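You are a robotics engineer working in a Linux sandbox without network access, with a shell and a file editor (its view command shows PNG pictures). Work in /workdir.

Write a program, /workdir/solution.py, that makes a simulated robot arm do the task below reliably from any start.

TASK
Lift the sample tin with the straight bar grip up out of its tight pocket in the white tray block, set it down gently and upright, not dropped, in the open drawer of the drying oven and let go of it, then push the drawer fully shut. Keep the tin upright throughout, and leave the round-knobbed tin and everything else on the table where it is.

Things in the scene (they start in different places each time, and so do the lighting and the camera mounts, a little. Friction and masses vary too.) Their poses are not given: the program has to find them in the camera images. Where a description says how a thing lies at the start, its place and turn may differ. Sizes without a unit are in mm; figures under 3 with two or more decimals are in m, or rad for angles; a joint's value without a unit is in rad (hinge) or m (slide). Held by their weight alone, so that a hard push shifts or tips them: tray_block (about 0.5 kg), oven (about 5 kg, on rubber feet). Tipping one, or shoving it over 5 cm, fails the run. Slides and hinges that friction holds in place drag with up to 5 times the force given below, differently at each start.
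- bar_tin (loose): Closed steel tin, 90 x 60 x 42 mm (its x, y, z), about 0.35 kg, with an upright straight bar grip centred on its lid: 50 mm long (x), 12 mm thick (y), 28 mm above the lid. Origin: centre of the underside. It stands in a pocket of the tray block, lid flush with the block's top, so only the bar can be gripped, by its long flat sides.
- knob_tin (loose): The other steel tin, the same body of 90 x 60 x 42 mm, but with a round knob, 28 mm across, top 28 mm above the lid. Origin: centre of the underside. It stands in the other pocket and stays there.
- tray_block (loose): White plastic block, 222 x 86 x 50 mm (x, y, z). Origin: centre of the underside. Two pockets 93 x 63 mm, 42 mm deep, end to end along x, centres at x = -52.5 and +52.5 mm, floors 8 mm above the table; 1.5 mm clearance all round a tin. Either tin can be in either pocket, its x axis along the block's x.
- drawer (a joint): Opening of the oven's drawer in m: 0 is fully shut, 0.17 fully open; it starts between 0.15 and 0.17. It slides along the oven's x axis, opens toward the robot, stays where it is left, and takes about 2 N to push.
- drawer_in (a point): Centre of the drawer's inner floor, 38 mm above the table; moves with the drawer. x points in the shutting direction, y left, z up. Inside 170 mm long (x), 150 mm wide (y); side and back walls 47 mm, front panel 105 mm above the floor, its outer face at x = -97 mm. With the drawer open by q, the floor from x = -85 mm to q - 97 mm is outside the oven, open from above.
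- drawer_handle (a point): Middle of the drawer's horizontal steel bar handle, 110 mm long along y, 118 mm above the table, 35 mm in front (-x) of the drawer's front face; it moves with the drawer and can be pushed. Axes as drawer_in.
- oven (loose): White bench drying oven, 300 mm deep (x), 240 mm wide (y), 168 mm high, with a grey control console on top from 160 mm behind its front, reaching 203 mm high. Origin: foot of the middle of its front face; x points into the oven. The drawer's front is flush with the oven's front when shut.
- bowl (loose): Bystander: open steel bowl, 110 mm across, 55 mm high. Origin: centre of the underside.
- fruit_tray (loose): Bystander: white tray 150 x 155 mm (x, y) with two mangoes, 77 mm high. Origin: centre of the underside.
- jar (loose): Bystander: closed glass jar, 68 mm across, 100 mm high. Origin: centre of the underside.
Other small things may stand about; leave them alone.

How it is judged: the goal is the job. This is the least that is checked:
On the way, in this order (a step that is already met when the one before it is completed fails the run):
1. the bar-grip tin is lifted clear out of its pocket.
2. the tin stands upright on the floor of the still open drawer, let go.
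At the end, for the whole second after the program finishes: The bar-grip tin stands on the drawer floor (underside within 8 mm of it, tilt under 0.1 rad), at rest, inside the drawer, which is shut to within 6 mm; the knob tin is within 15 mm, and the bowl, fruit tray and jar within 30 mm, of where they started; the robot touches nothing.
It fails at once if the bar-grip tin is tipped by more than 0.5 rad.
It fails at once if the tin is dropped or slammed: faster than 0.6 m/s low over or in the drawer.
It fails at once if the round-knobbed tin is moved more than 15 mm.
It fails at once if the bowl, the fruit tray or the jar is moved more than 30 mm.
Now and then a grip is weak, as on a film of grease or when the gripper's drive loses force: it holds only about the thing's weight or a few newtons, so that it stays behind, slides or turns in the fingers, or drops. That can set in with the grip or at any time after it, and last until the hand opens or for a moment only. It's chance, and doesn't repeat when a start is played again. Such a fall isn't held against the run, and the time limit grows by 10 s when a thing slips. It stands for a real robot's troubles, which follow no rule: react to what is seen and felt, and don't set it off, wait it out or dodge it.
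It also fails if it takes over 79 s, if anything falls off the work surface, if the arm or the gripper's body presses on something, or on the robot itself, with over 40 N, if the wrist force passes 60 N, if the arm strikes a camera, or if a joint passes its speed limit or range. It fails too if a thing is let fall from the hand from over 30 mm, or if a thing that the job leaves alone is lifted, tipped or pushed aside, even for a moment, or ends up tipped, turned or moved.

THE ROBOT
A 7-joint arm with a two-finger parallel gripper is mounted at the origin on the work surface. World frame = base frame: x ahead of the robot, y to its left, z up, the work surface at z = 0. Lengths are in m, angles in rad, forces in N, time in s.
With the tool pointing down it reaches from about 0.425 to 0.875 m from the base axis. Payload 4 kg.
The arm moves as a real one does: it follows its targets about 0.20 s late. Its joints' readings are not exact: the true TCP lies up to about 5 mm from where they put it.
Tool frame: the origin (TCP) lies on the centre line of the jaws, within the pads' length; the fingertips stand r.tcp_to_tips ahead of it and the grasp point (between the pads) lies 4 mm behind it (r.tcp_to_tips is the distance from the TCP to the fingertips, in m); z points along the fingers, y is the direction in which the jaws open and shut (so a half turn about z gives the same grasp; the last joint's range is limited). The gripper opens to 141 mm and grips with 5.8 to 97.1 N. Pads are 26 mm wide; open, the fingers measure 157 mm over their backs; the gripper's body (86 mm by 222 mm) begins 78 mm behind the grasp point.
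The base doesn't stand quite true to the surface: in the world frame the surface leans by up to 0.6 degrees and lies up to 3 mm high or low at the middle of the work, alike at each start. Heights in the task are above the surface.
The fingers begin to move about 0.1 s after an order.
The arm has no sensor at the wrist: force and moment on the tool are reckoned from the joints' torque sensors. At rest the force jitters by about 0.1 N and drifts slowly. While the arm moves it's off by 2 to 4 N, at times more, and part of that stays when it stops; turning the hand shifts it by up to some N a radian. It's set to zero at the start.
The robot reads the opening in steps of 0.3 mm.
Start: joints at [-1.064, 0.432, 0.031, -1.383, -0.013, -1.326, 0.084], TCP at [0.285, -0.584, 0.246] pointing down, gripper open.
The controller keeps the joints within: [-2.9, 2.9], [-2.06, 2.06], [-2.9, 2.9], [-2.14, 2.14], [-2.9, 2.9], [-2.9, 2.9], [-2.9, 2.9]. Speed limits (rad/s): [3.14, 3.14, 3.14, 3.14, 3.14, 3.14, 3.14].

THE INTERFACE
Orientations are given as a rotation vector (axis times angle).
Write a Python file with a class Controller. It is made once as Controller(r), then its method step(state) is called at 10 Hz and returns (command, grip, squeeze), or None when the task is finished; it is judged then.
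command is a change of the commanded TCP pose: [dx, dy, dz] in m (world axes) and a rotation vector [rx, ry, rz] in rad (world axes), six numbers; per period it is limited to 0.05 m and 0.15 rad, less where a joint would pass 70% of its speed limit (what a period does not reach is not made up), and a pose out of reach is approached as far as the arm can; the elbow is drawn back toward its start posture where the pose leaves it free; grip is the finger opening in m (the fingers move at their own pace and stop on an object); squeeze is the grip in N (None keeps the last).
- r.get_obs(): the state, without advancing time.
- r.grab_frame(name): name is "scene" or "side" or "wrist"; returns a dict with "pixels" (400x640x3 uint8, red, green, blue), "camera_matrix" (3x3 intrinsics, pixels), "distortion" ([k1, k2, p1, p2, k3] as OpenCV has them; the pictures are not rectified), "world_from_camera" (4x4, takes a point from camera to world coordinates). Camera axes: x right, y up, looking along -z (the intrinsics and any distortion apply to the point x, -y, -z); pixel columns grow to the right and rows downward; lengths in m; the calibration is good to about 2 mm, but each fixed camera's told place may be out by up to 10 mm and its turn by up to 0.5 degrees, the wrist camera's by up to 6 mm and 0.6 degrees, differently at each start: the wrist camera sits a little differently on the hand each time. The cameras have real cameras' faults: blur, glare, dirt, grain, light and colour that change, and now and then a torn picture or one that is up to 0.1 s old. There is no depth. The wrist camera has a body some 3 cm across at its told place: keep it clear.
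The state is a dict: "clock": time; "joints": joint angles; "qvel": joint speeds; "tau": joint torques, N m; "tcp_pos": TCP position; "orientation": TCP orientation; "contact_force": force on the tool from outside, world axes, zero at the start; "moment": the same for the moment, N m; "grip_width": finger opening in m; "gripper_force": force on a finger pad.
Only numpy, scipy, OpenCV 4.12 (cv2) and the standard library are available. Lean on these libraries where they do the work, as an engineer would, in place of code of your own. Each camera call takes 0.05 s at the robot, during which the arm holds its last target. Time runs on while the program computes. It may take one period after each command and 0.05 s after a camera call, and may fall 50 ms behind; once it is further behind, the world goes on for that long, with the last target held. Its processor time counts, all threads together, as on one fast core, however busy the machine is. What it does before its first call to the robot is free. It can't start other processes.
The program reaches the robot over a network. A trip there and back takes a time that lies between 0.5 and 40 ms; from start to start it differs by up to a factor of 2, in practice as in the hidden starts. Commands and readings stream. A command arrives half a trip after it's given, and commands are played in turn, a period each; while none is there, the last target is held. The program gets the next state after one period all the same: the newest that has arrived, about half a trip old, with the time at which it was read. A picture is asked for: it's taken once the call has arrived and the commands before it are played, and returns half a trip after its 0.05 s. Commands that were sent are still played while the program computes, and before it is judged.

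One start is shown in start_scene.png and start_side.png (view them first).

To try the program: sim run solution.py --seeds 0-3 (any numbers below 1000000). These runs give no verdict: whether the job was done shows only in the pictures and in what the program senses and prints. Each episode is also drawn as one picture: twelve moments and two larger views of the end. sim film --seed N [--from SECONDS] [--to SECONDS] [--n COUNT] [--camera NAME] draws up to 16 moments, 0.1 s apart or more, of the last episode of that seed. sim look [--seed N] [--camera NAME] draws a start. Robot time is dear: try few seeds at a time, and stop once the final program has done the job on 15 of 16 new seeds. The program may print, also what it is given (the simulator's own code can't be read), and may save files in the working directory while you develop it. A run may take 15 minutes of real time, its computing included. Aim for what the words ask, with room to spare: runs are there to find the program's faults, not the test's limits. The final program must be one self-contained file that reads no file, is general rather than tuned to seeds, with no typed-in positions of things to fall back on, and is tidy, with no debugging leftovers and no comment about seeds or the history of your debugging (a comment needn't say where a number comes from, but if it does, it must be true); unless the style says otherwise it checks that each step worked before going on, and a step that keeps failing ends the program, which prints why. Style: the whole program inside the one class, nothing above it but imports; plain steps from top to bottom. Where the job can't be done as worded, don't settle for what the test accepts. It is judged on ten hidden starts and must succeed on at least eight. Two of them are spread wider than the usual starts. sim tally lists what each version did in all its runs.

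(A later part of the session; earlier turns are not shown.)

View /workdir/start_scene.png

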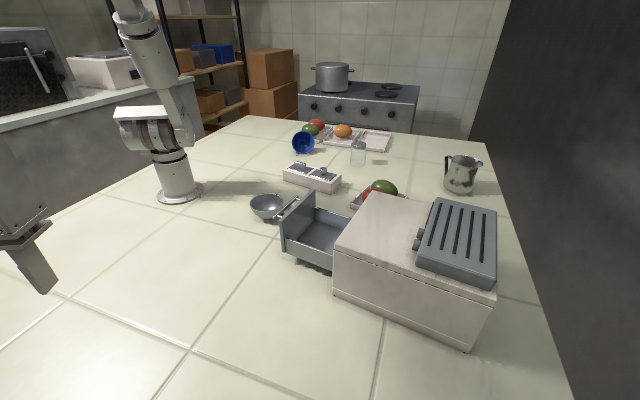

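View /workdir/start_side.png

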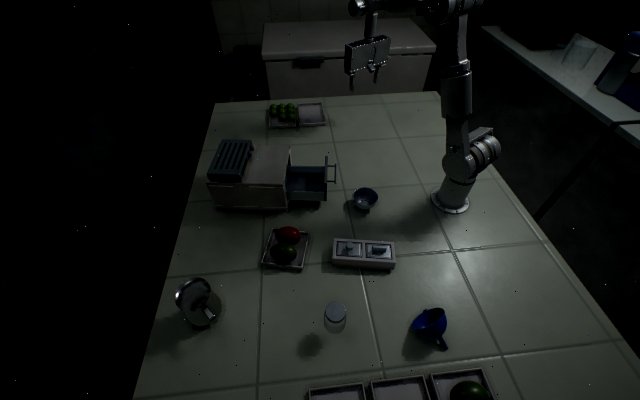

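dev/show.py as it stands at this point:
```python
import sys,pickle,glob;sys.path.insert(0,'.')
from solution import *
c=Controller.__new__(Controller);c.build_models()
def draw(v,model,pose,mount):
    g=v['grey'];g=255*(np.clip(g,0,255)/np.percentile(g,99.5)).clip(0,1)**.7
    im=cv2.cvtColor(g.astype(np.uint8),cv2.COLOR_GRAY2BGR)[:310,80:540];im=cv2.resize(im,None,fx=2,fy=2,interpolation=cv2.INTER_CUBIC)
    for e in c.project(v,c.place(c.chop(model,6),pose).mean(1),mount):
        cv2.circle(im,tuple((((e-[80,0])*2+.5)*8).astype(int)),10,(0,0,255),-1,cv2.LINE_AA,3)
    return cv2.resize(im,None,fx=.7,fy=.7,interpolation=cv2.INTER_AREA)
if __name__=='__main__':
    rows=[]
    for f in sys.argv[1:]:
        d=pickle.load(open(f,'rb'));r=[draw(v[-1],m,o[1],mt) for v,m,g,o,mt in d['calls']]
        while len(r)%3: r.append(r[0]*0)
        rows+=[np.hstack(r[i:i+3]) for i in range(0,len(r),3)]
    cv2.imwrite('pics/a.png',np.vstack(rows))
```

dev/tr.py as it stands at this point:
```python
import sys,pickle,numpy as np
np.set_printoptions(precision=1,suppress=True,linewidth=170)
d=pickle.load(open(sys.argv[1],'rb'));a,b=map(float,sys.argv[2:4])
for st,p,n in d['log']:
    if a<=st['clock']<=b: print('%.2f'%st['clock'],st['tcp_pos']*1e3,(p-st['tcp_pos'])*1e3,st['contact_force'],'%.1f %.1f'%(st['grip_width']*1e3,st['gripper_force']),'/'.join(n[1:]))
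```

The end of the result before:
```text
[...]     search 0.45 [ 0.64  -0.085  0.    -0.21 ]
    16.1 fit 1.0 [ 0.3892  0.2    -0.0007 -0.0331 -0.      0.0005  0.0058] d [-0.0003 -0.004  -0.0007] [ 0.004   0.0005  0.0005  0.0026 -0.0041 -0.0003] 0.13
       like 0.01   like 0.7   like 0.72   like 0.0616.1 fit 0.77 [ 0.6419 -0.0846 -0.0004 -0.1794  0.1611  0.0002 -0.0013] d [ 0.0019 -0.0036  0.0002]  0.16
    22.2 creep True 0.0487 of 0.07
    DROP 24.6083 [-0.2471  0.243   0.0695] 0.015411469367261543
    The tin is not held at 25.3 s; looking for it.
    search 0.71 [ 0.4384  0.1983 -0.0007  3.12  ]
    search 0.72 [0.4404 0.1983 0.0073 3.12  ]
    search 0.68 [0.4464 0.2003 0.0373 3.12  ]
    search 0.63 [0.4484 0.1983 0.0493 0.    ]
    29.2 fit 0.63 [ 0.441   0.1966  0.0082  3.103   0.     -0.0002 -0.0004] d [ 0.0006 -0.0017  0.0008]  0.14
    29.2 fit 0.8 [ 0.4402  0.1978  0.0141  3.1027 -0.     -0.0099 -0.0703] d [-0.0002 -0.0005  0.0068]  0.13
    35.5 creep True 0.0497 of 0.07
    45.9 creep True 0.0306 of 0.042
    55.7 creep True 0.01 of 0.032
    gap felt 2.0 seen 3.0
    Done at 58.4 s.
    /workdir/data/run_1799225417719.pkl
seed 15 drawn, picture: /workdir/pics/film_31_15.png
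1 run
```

```bash
cd /workdir; python3 dev/show.py data/run_1799225257069.pkl; python3 dev/tr.py data/run_1799225417719.pkl 21.5 24.3;  python3 dev/tr.py data/run_1799225417719.pkl 35 37; sim film --seed 14 --from 27.4 --to 41 --n 16 --camera wrist
```

View /workdir/pics/a.png

View /workdir/pics/film_29_14.png

```text
21.51 [442.4 198.3  62.5] [-0.7  0.  -5.4] [-3.  -0.9  2.5] 36.1 0.0 pick_up/creep/creep
21.61 [442.4 198.3  60.7] [-0.6  0.  -5.4] [-2.7 -1.   3. ] 36.1 0.0 pick_up/creep/creep
21.71 [442.4 198.3  59. ] [-0.7  0.  -5.4] [-3.1 -0.7  2.6] 36.1 0.0 pick_up/creep/creep
21.81 [442.4 198.3  57.2] [-0.6  0.  -5.4] [-3.  -0.5  2.2] 36.1 0.0 pick_up/creep/creep
21.91 [442.4 198.3  55.4] [-0.6  0.  -5.4] [-3.8  0.6  2. ] 36.1 0.0 pick_up/creep/creep
22.01 [442.4 198.3  53.6] [-0.6  0.  -5.4] [-3.6  0.1  3.2] 36.1 0.9 pick_up/creep/creep
22.11 [442.4 198.3  53.4] [-0.7 -0.   0. ] [-5.5 -1.  21.6] 36.1 9.7 pick_up/creep/creep
22.21 [442.6 198.4  53.3] [-0.8 -0.1  0.5] [-8.  -2.6 31.3] 36.1 14.4 pick_up/move
22.31 [442.6 198.3  53.3] [-0.8 -0.1  1.5] [-7.3 -2.1 29.7] 36.1 13.6 pick_up/move
22.41 [442.5 198.3  53.3] [-0.8 -0.   2.6] [-6.4 -1.8 27.2] 36.1 12.4 pick_up/move
22.51 [442.4 198.3  53.4] [-0.7 -0.   3.5] [-4.4 -0.8 21.3] 36.1 9.2 pick_up/move
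22.61 [442.4 198.3  53.5] [-0.6 -0.   3.9] [-3.7 -0.5 14.7] 36.1 6.1 pick_up/move
22.71 [442.4 198.3  53.5] [-0.6 -0.   3.8] [-3.5 -0.3  9.1] 36.1 3.4 pick_up/move/settle/wait
22.81 [442.1 198.2  53.6] [-0.4  0.1  3.7] [-2.3  0.8  4.6] 36.1 1.1 pick_up/move/settle/wait
22.91 [440.3 197.4  53.9] [1.5 0.9 3.4] [-3.1  0.1  2.2] 36.1 0.0 pick_up/move/settle/wait
23.01 [439.9 197.2  54.7] [1.8 1.  2.7] [-2.7  0.6  1.6] 36.1 0.0 pick_up/move/settle
23.11 [440.5 197.4  55.5] [1.2 0.9 1.8] [-3.   0.2  1.2] 36.1 0.0 pick_up/move/settle
23.21 [441.3 197.7  56.3] [0.5 0.6 1.1] [-3.2 -0.1  1. ] 36.1 0.0 pick_up/move/settle
23.31 [441.8 197.8  56.7] [-0.   0.5  0.6] [-3.9 -0.1  1. ] 36.1 0.0 pick_up/move/settle
23.41 [442. 198.  57.] [-0.2  0.3  0.4] [-4.2  0.1  0.3] 36.1 0.0 pick_up/set_fingers
23.51 [442.1 198.1  57.1] [-0.4  0.2  0.3] [-4.2 -0.3  0.1] 36.1 0.0 pick_up/set_fingers
23.61 [442.2 198.2  57.1] [-0.5  0.1  0.2] [-4.1 -0.3  0.1] 29.1 0.0 pick_up/set_fingers
23.71 [442.3 198.2  57.2] [-0.5  0.1  0.2] [-4.1 -0.3  0. ] 15.9 0.0 pick_up/set_fingers
23.81 [442.1 198.1  57.2] [-0.4  0.1  0.1] [-4.1 -0.4  0.1] 11.9 34.9 pick_up/set_fingers
23.91 [442.1 198.1  57.2] [-0.4  0.1  0.7] [-4.1 -0.4  0.2] 11.9 34.9 pick_up/move
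24.01 [442.1 198.1  57.2] [-0.4  0.1  2.3] [-4.1 -0.3 -0.3] 11.9 34.9 pick_up/move
24.11 [442.1 198.2  57.3] [-0.4  0.1  4.7] [-4.1 -0.2 -1.3] 11.9 34.9 pick_up/move
24.21 [442.  198.1  57.7] [-0.2  0.1  7.5] [-4.1 -0.5 -3.5] 11.9 34.9 pick_up/move
35.01 [441.7 196.6  60.1] [-0.6  0.  -5.4] [-3.1 -0.2  2.3] 36.1 0.0 pick_up/creep/creep
35.11 [441.7 196.6  58.3] [-0.6  0.  -5.4] [-3.4 -0.2  2.1] 36.1 0.0 pick_up/creep/creep
35.21 [441.7 196.6  56.5] [-0.6  0.  -5.4] [-3.9 -0.1  1.8] 36.1 0.0 pick_up/creep/creep
35.31 [441.7 196.6  54.7] [-0.7  0.  -5.4] [-4.2 -0.4  2.1] 36.1 0.0 pick_up/creep/creep
35.41 [441.7 196.6  53.5] [-0.7  0.   0. ] [-4.7  0.3 11.3] 36.1 4.2 pick_up/creep/creep
35.51 [441.8 196.6  53.3] [-0.7 -0.   0.6] [-5.8 -0.6 23.9] 36.1 10.6 pick_up/move
35.61 [441.8 196.6  53.3] [-0.7 -0.   1.5] [-5.7 -0.5 23.5] 36.1 10.3 pick_up/move
35.71 [441.7 196.6  53.3] [-0.7 -0.   2.7] [-5.5 -0.4 23.3] 36.1 10.2 pick_up/move
35.81 [441.7 196.6  53.4] [-0.6 -0.   3.7] [-4.1  0.2 19.5] 36.1 8.4 pick_up/move
35.91 [441.7 196.6  53.4] [-0.7 -0.   4. ] [-4.   0.2 14.8] 36.1 6.0 pick_up/move
36.01 [441.7 196.6  53.5] [-0.6 -0.   4. ] [-3.1  0.8  8.8] 36.1 3.0 pick_up/move/settle/wait
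36.11 [441.4 196.5  53.6] [-0.3  0.1  3.9] [-2.1  1.8  4. ] 36.1 1.1 pick_up/move/settle/wait
36.21 [439.6 195.6  53.9] [1.5 1.  3.5] [-3.3  1.1  1.7] 36.1 0.0 pick_up/move/settle/wait
36.31 [439.2 195.7  54.7] [1.8 0.9 2.7] [-3.4  0.4  2.3] 36.1 0.0 pick_up/move/settle
36.41 [439.8 195.8  55.6] [1.2 0.8 1.9] [-4.5  0.3  1.6] 36.1 0.0 pick_up/move/settle
36.51 [440.5 196.1  56.4] [0.5 0.5 1.1] [-4.7  0.1  0.9] 36.1 0.0 pick_up/move/settle
36.61 [440.9 196.4  56.8] [0.1 0.2 0.7] [-4.5 -0.1  1.1] 36.1 0.0 pick_up/move/settle
36.71 [441.2 196.5  57.1] [-0.2  0.1  0.4] [-4.6 -0.1  1.1] 36.1 0.0 pick_up/set_fingers
36.81 [441.3 196.5  57.2] [-0.3  0.1  0.3] [-5.  -0.1  1.1] 36.1 0.0 pick_up/set_fingers
36.91 [441.4 196.5  57.3] [-0.4  0.1  0.2] [-4.8  0.1  1.2] 29.1 0.0 pick_up/set_fingers
picture: /workdir/pics/part_1_14.png
```

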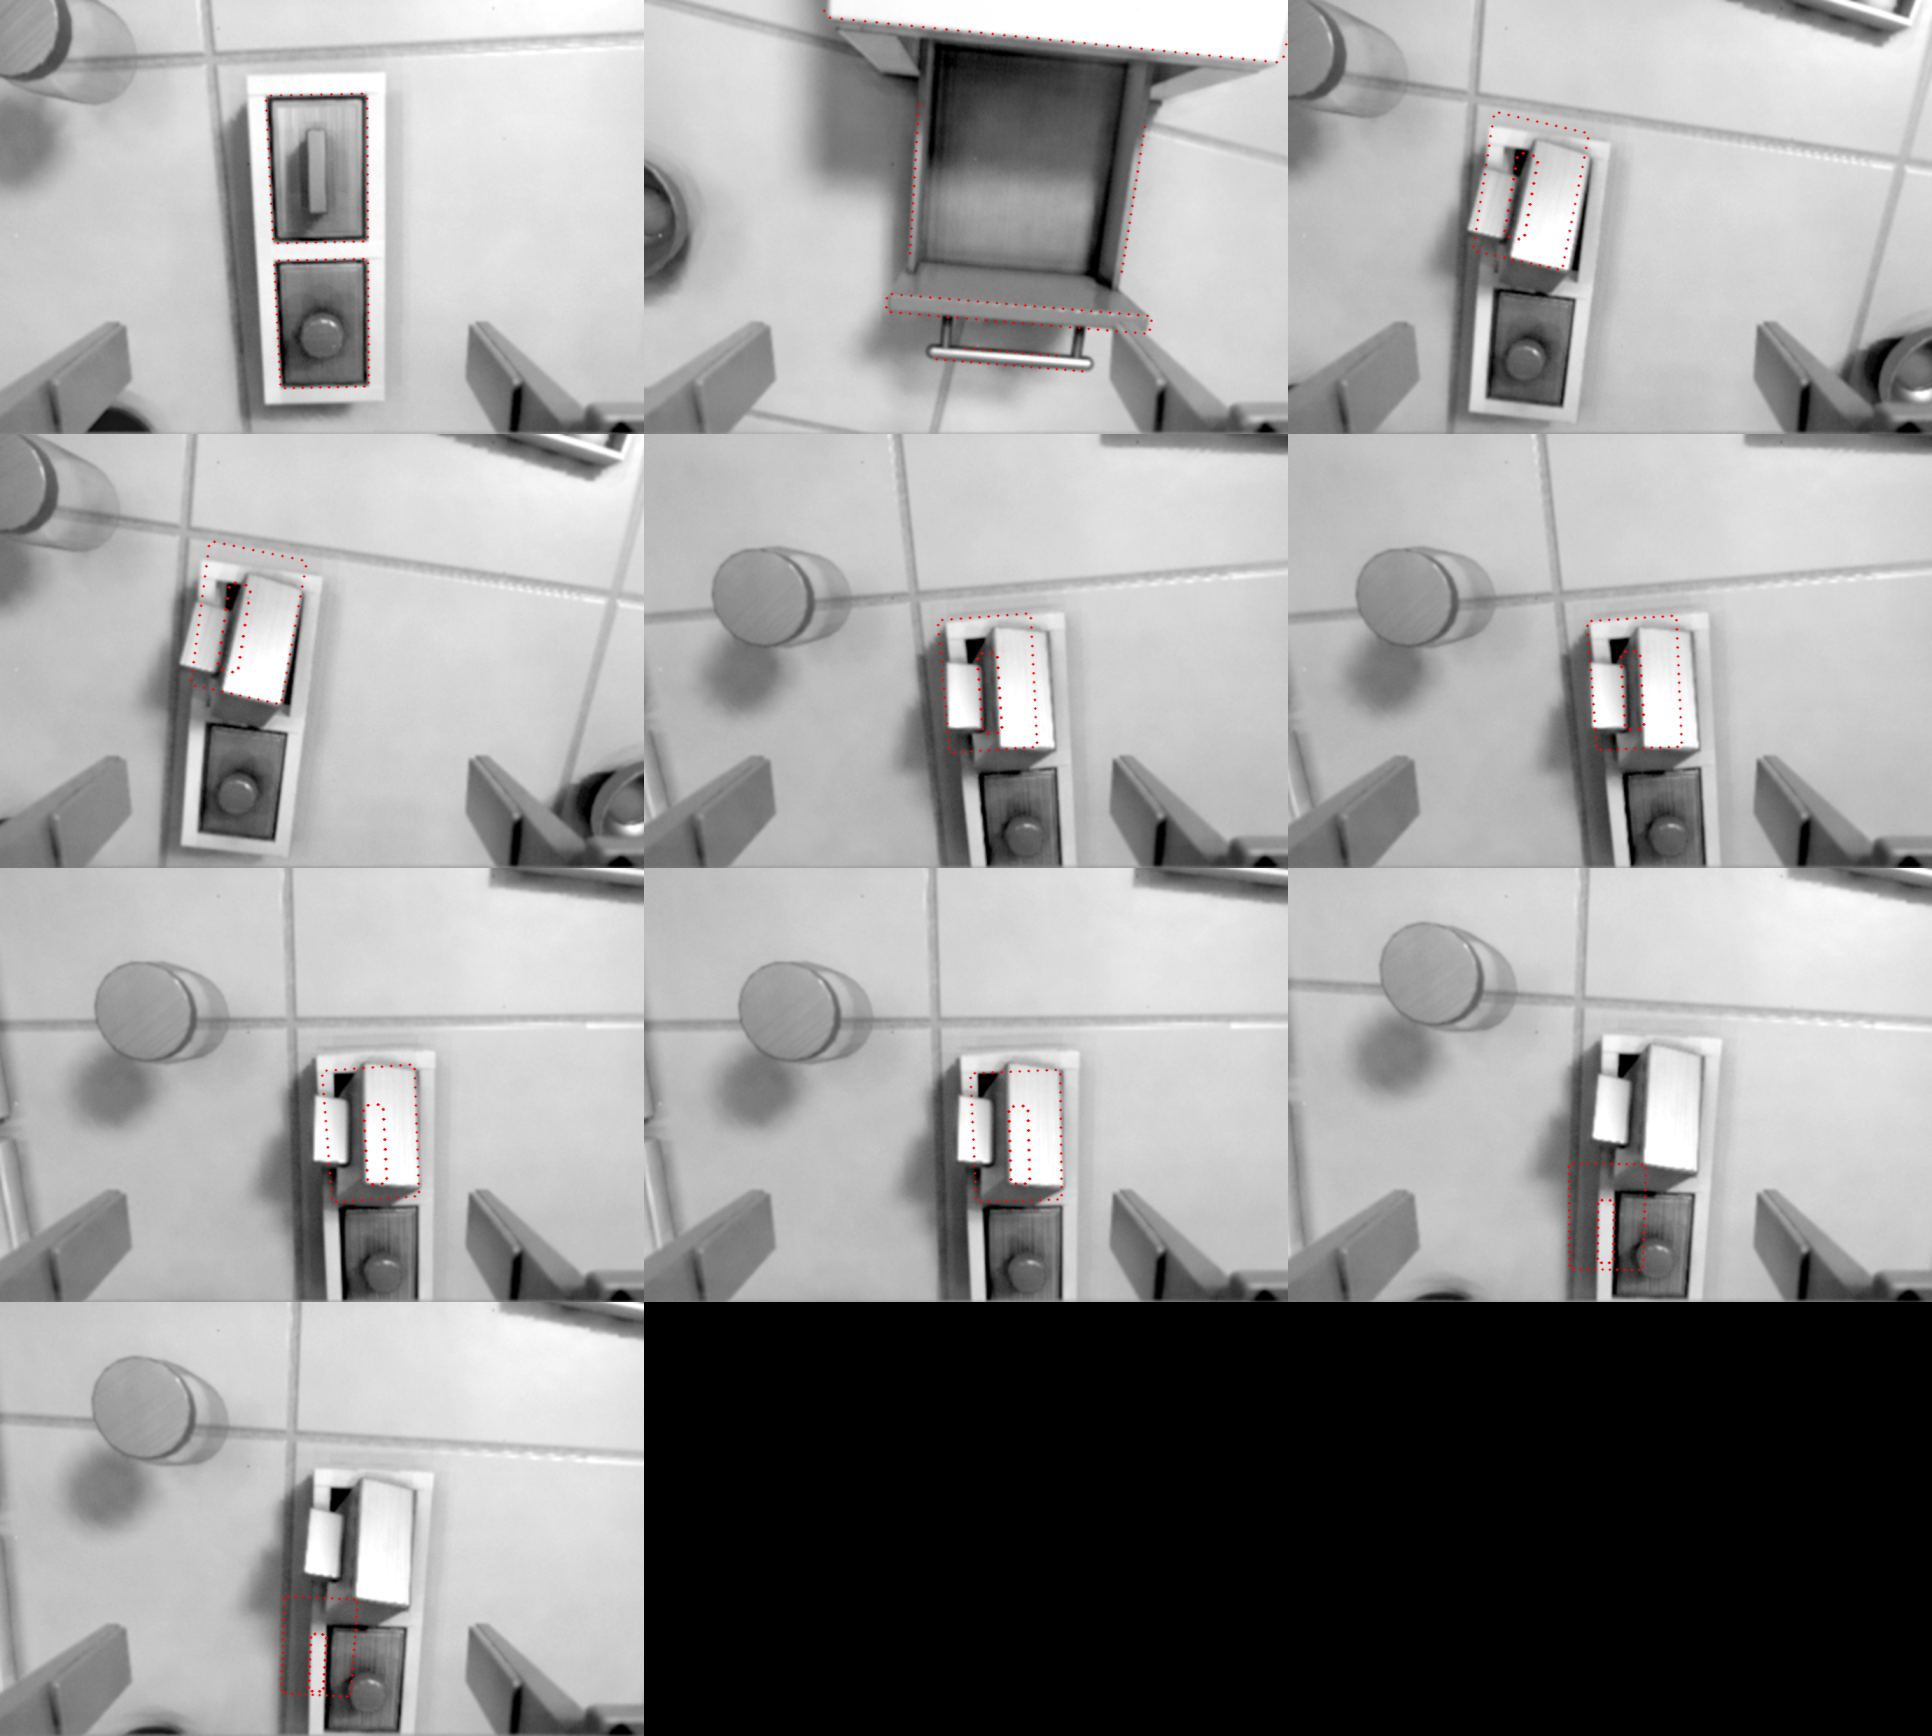

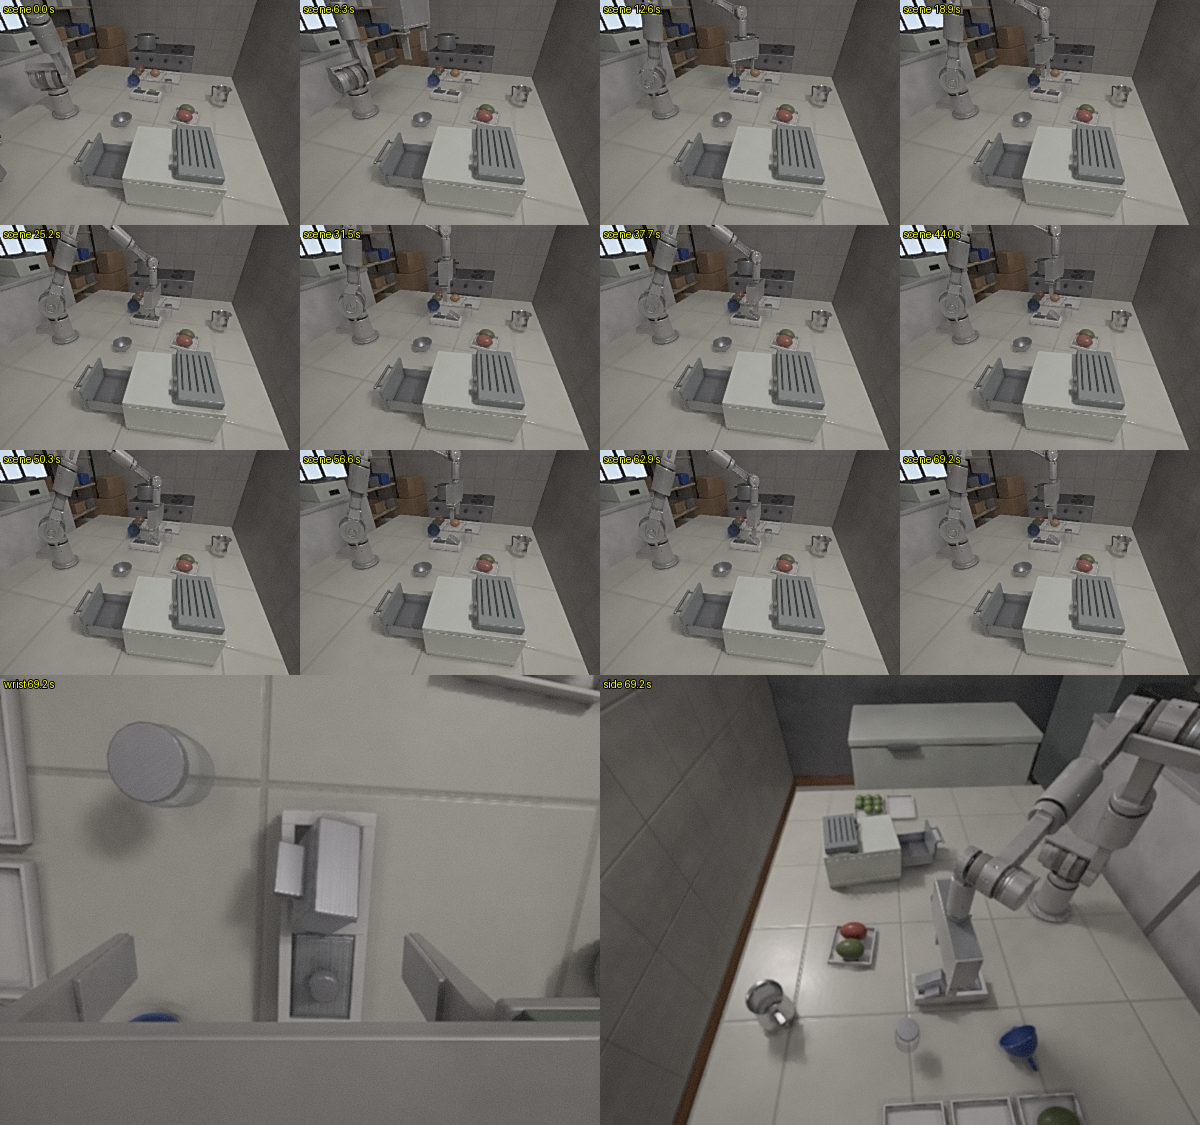

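```bash
cd /workdir; cat > dev/an3.py <<'E'
import sys,pickle,glob,time;sys.path.insert(0,'dev')
from show import *
for f in sorted(glob.glob('data/run_*'))[12:]:
    d=pickle.load(open(f,'rb'));c.mount=d['mount']
    for vs,m,g,o,_ in d['calls'][2:]:
        p=o[1]
        if np.hypot(*p[5:])>.003 and len(m)>12: continue
        print(f[-10:],round(o[0],2),[round(c.likeness(vs,e,p),2) for e in (c.bar_edges,c.lid_edges)],[round(c.likeness(vs,[e],p),2) for e in c.bar_edges+c.lid_edges])
E
python3 dev/an3.py
```

```text
135974.pkl 0.62 [0.57, 0.61] [0.68, 0.91, 0.5, 0.46, 0.55, 0.8, 0.85, 0.86]
257069.pkl 0.51 [0.4, 0.32] [-0.08, 0.59, -0.1, 0.49, 0.05, 0.49, 0.52, 0.47]
257069.pkl 0.67 [0.5, 0.34] [0.52, 0.44, -0.23, 0.85, 0.39, 0.6, 0.6, -0.03]
257069.pkl 0.52 [0.42, 0.37] [0.92, 0.87, -0.32, 0.17, 0.26, 0.32, 0.46, 0.56]
257069.pkl 0.53 [0.56, 0.1] [0.0, 0.74, 0.0, 0.69, 0.0, 0.48, -0.03, -0.05]
331146.pkl 0.71 [0.44, 0.74] [0.63, 0.77, 0.04, 0.27, 0.88, 0.87, 0.94, 0.56]
417719.pkl 0.63 [0.61, 0.91] [0.54, 0.79, 0.52, 0.91, 0.99, 0.99, 0.98, 0.99]
```

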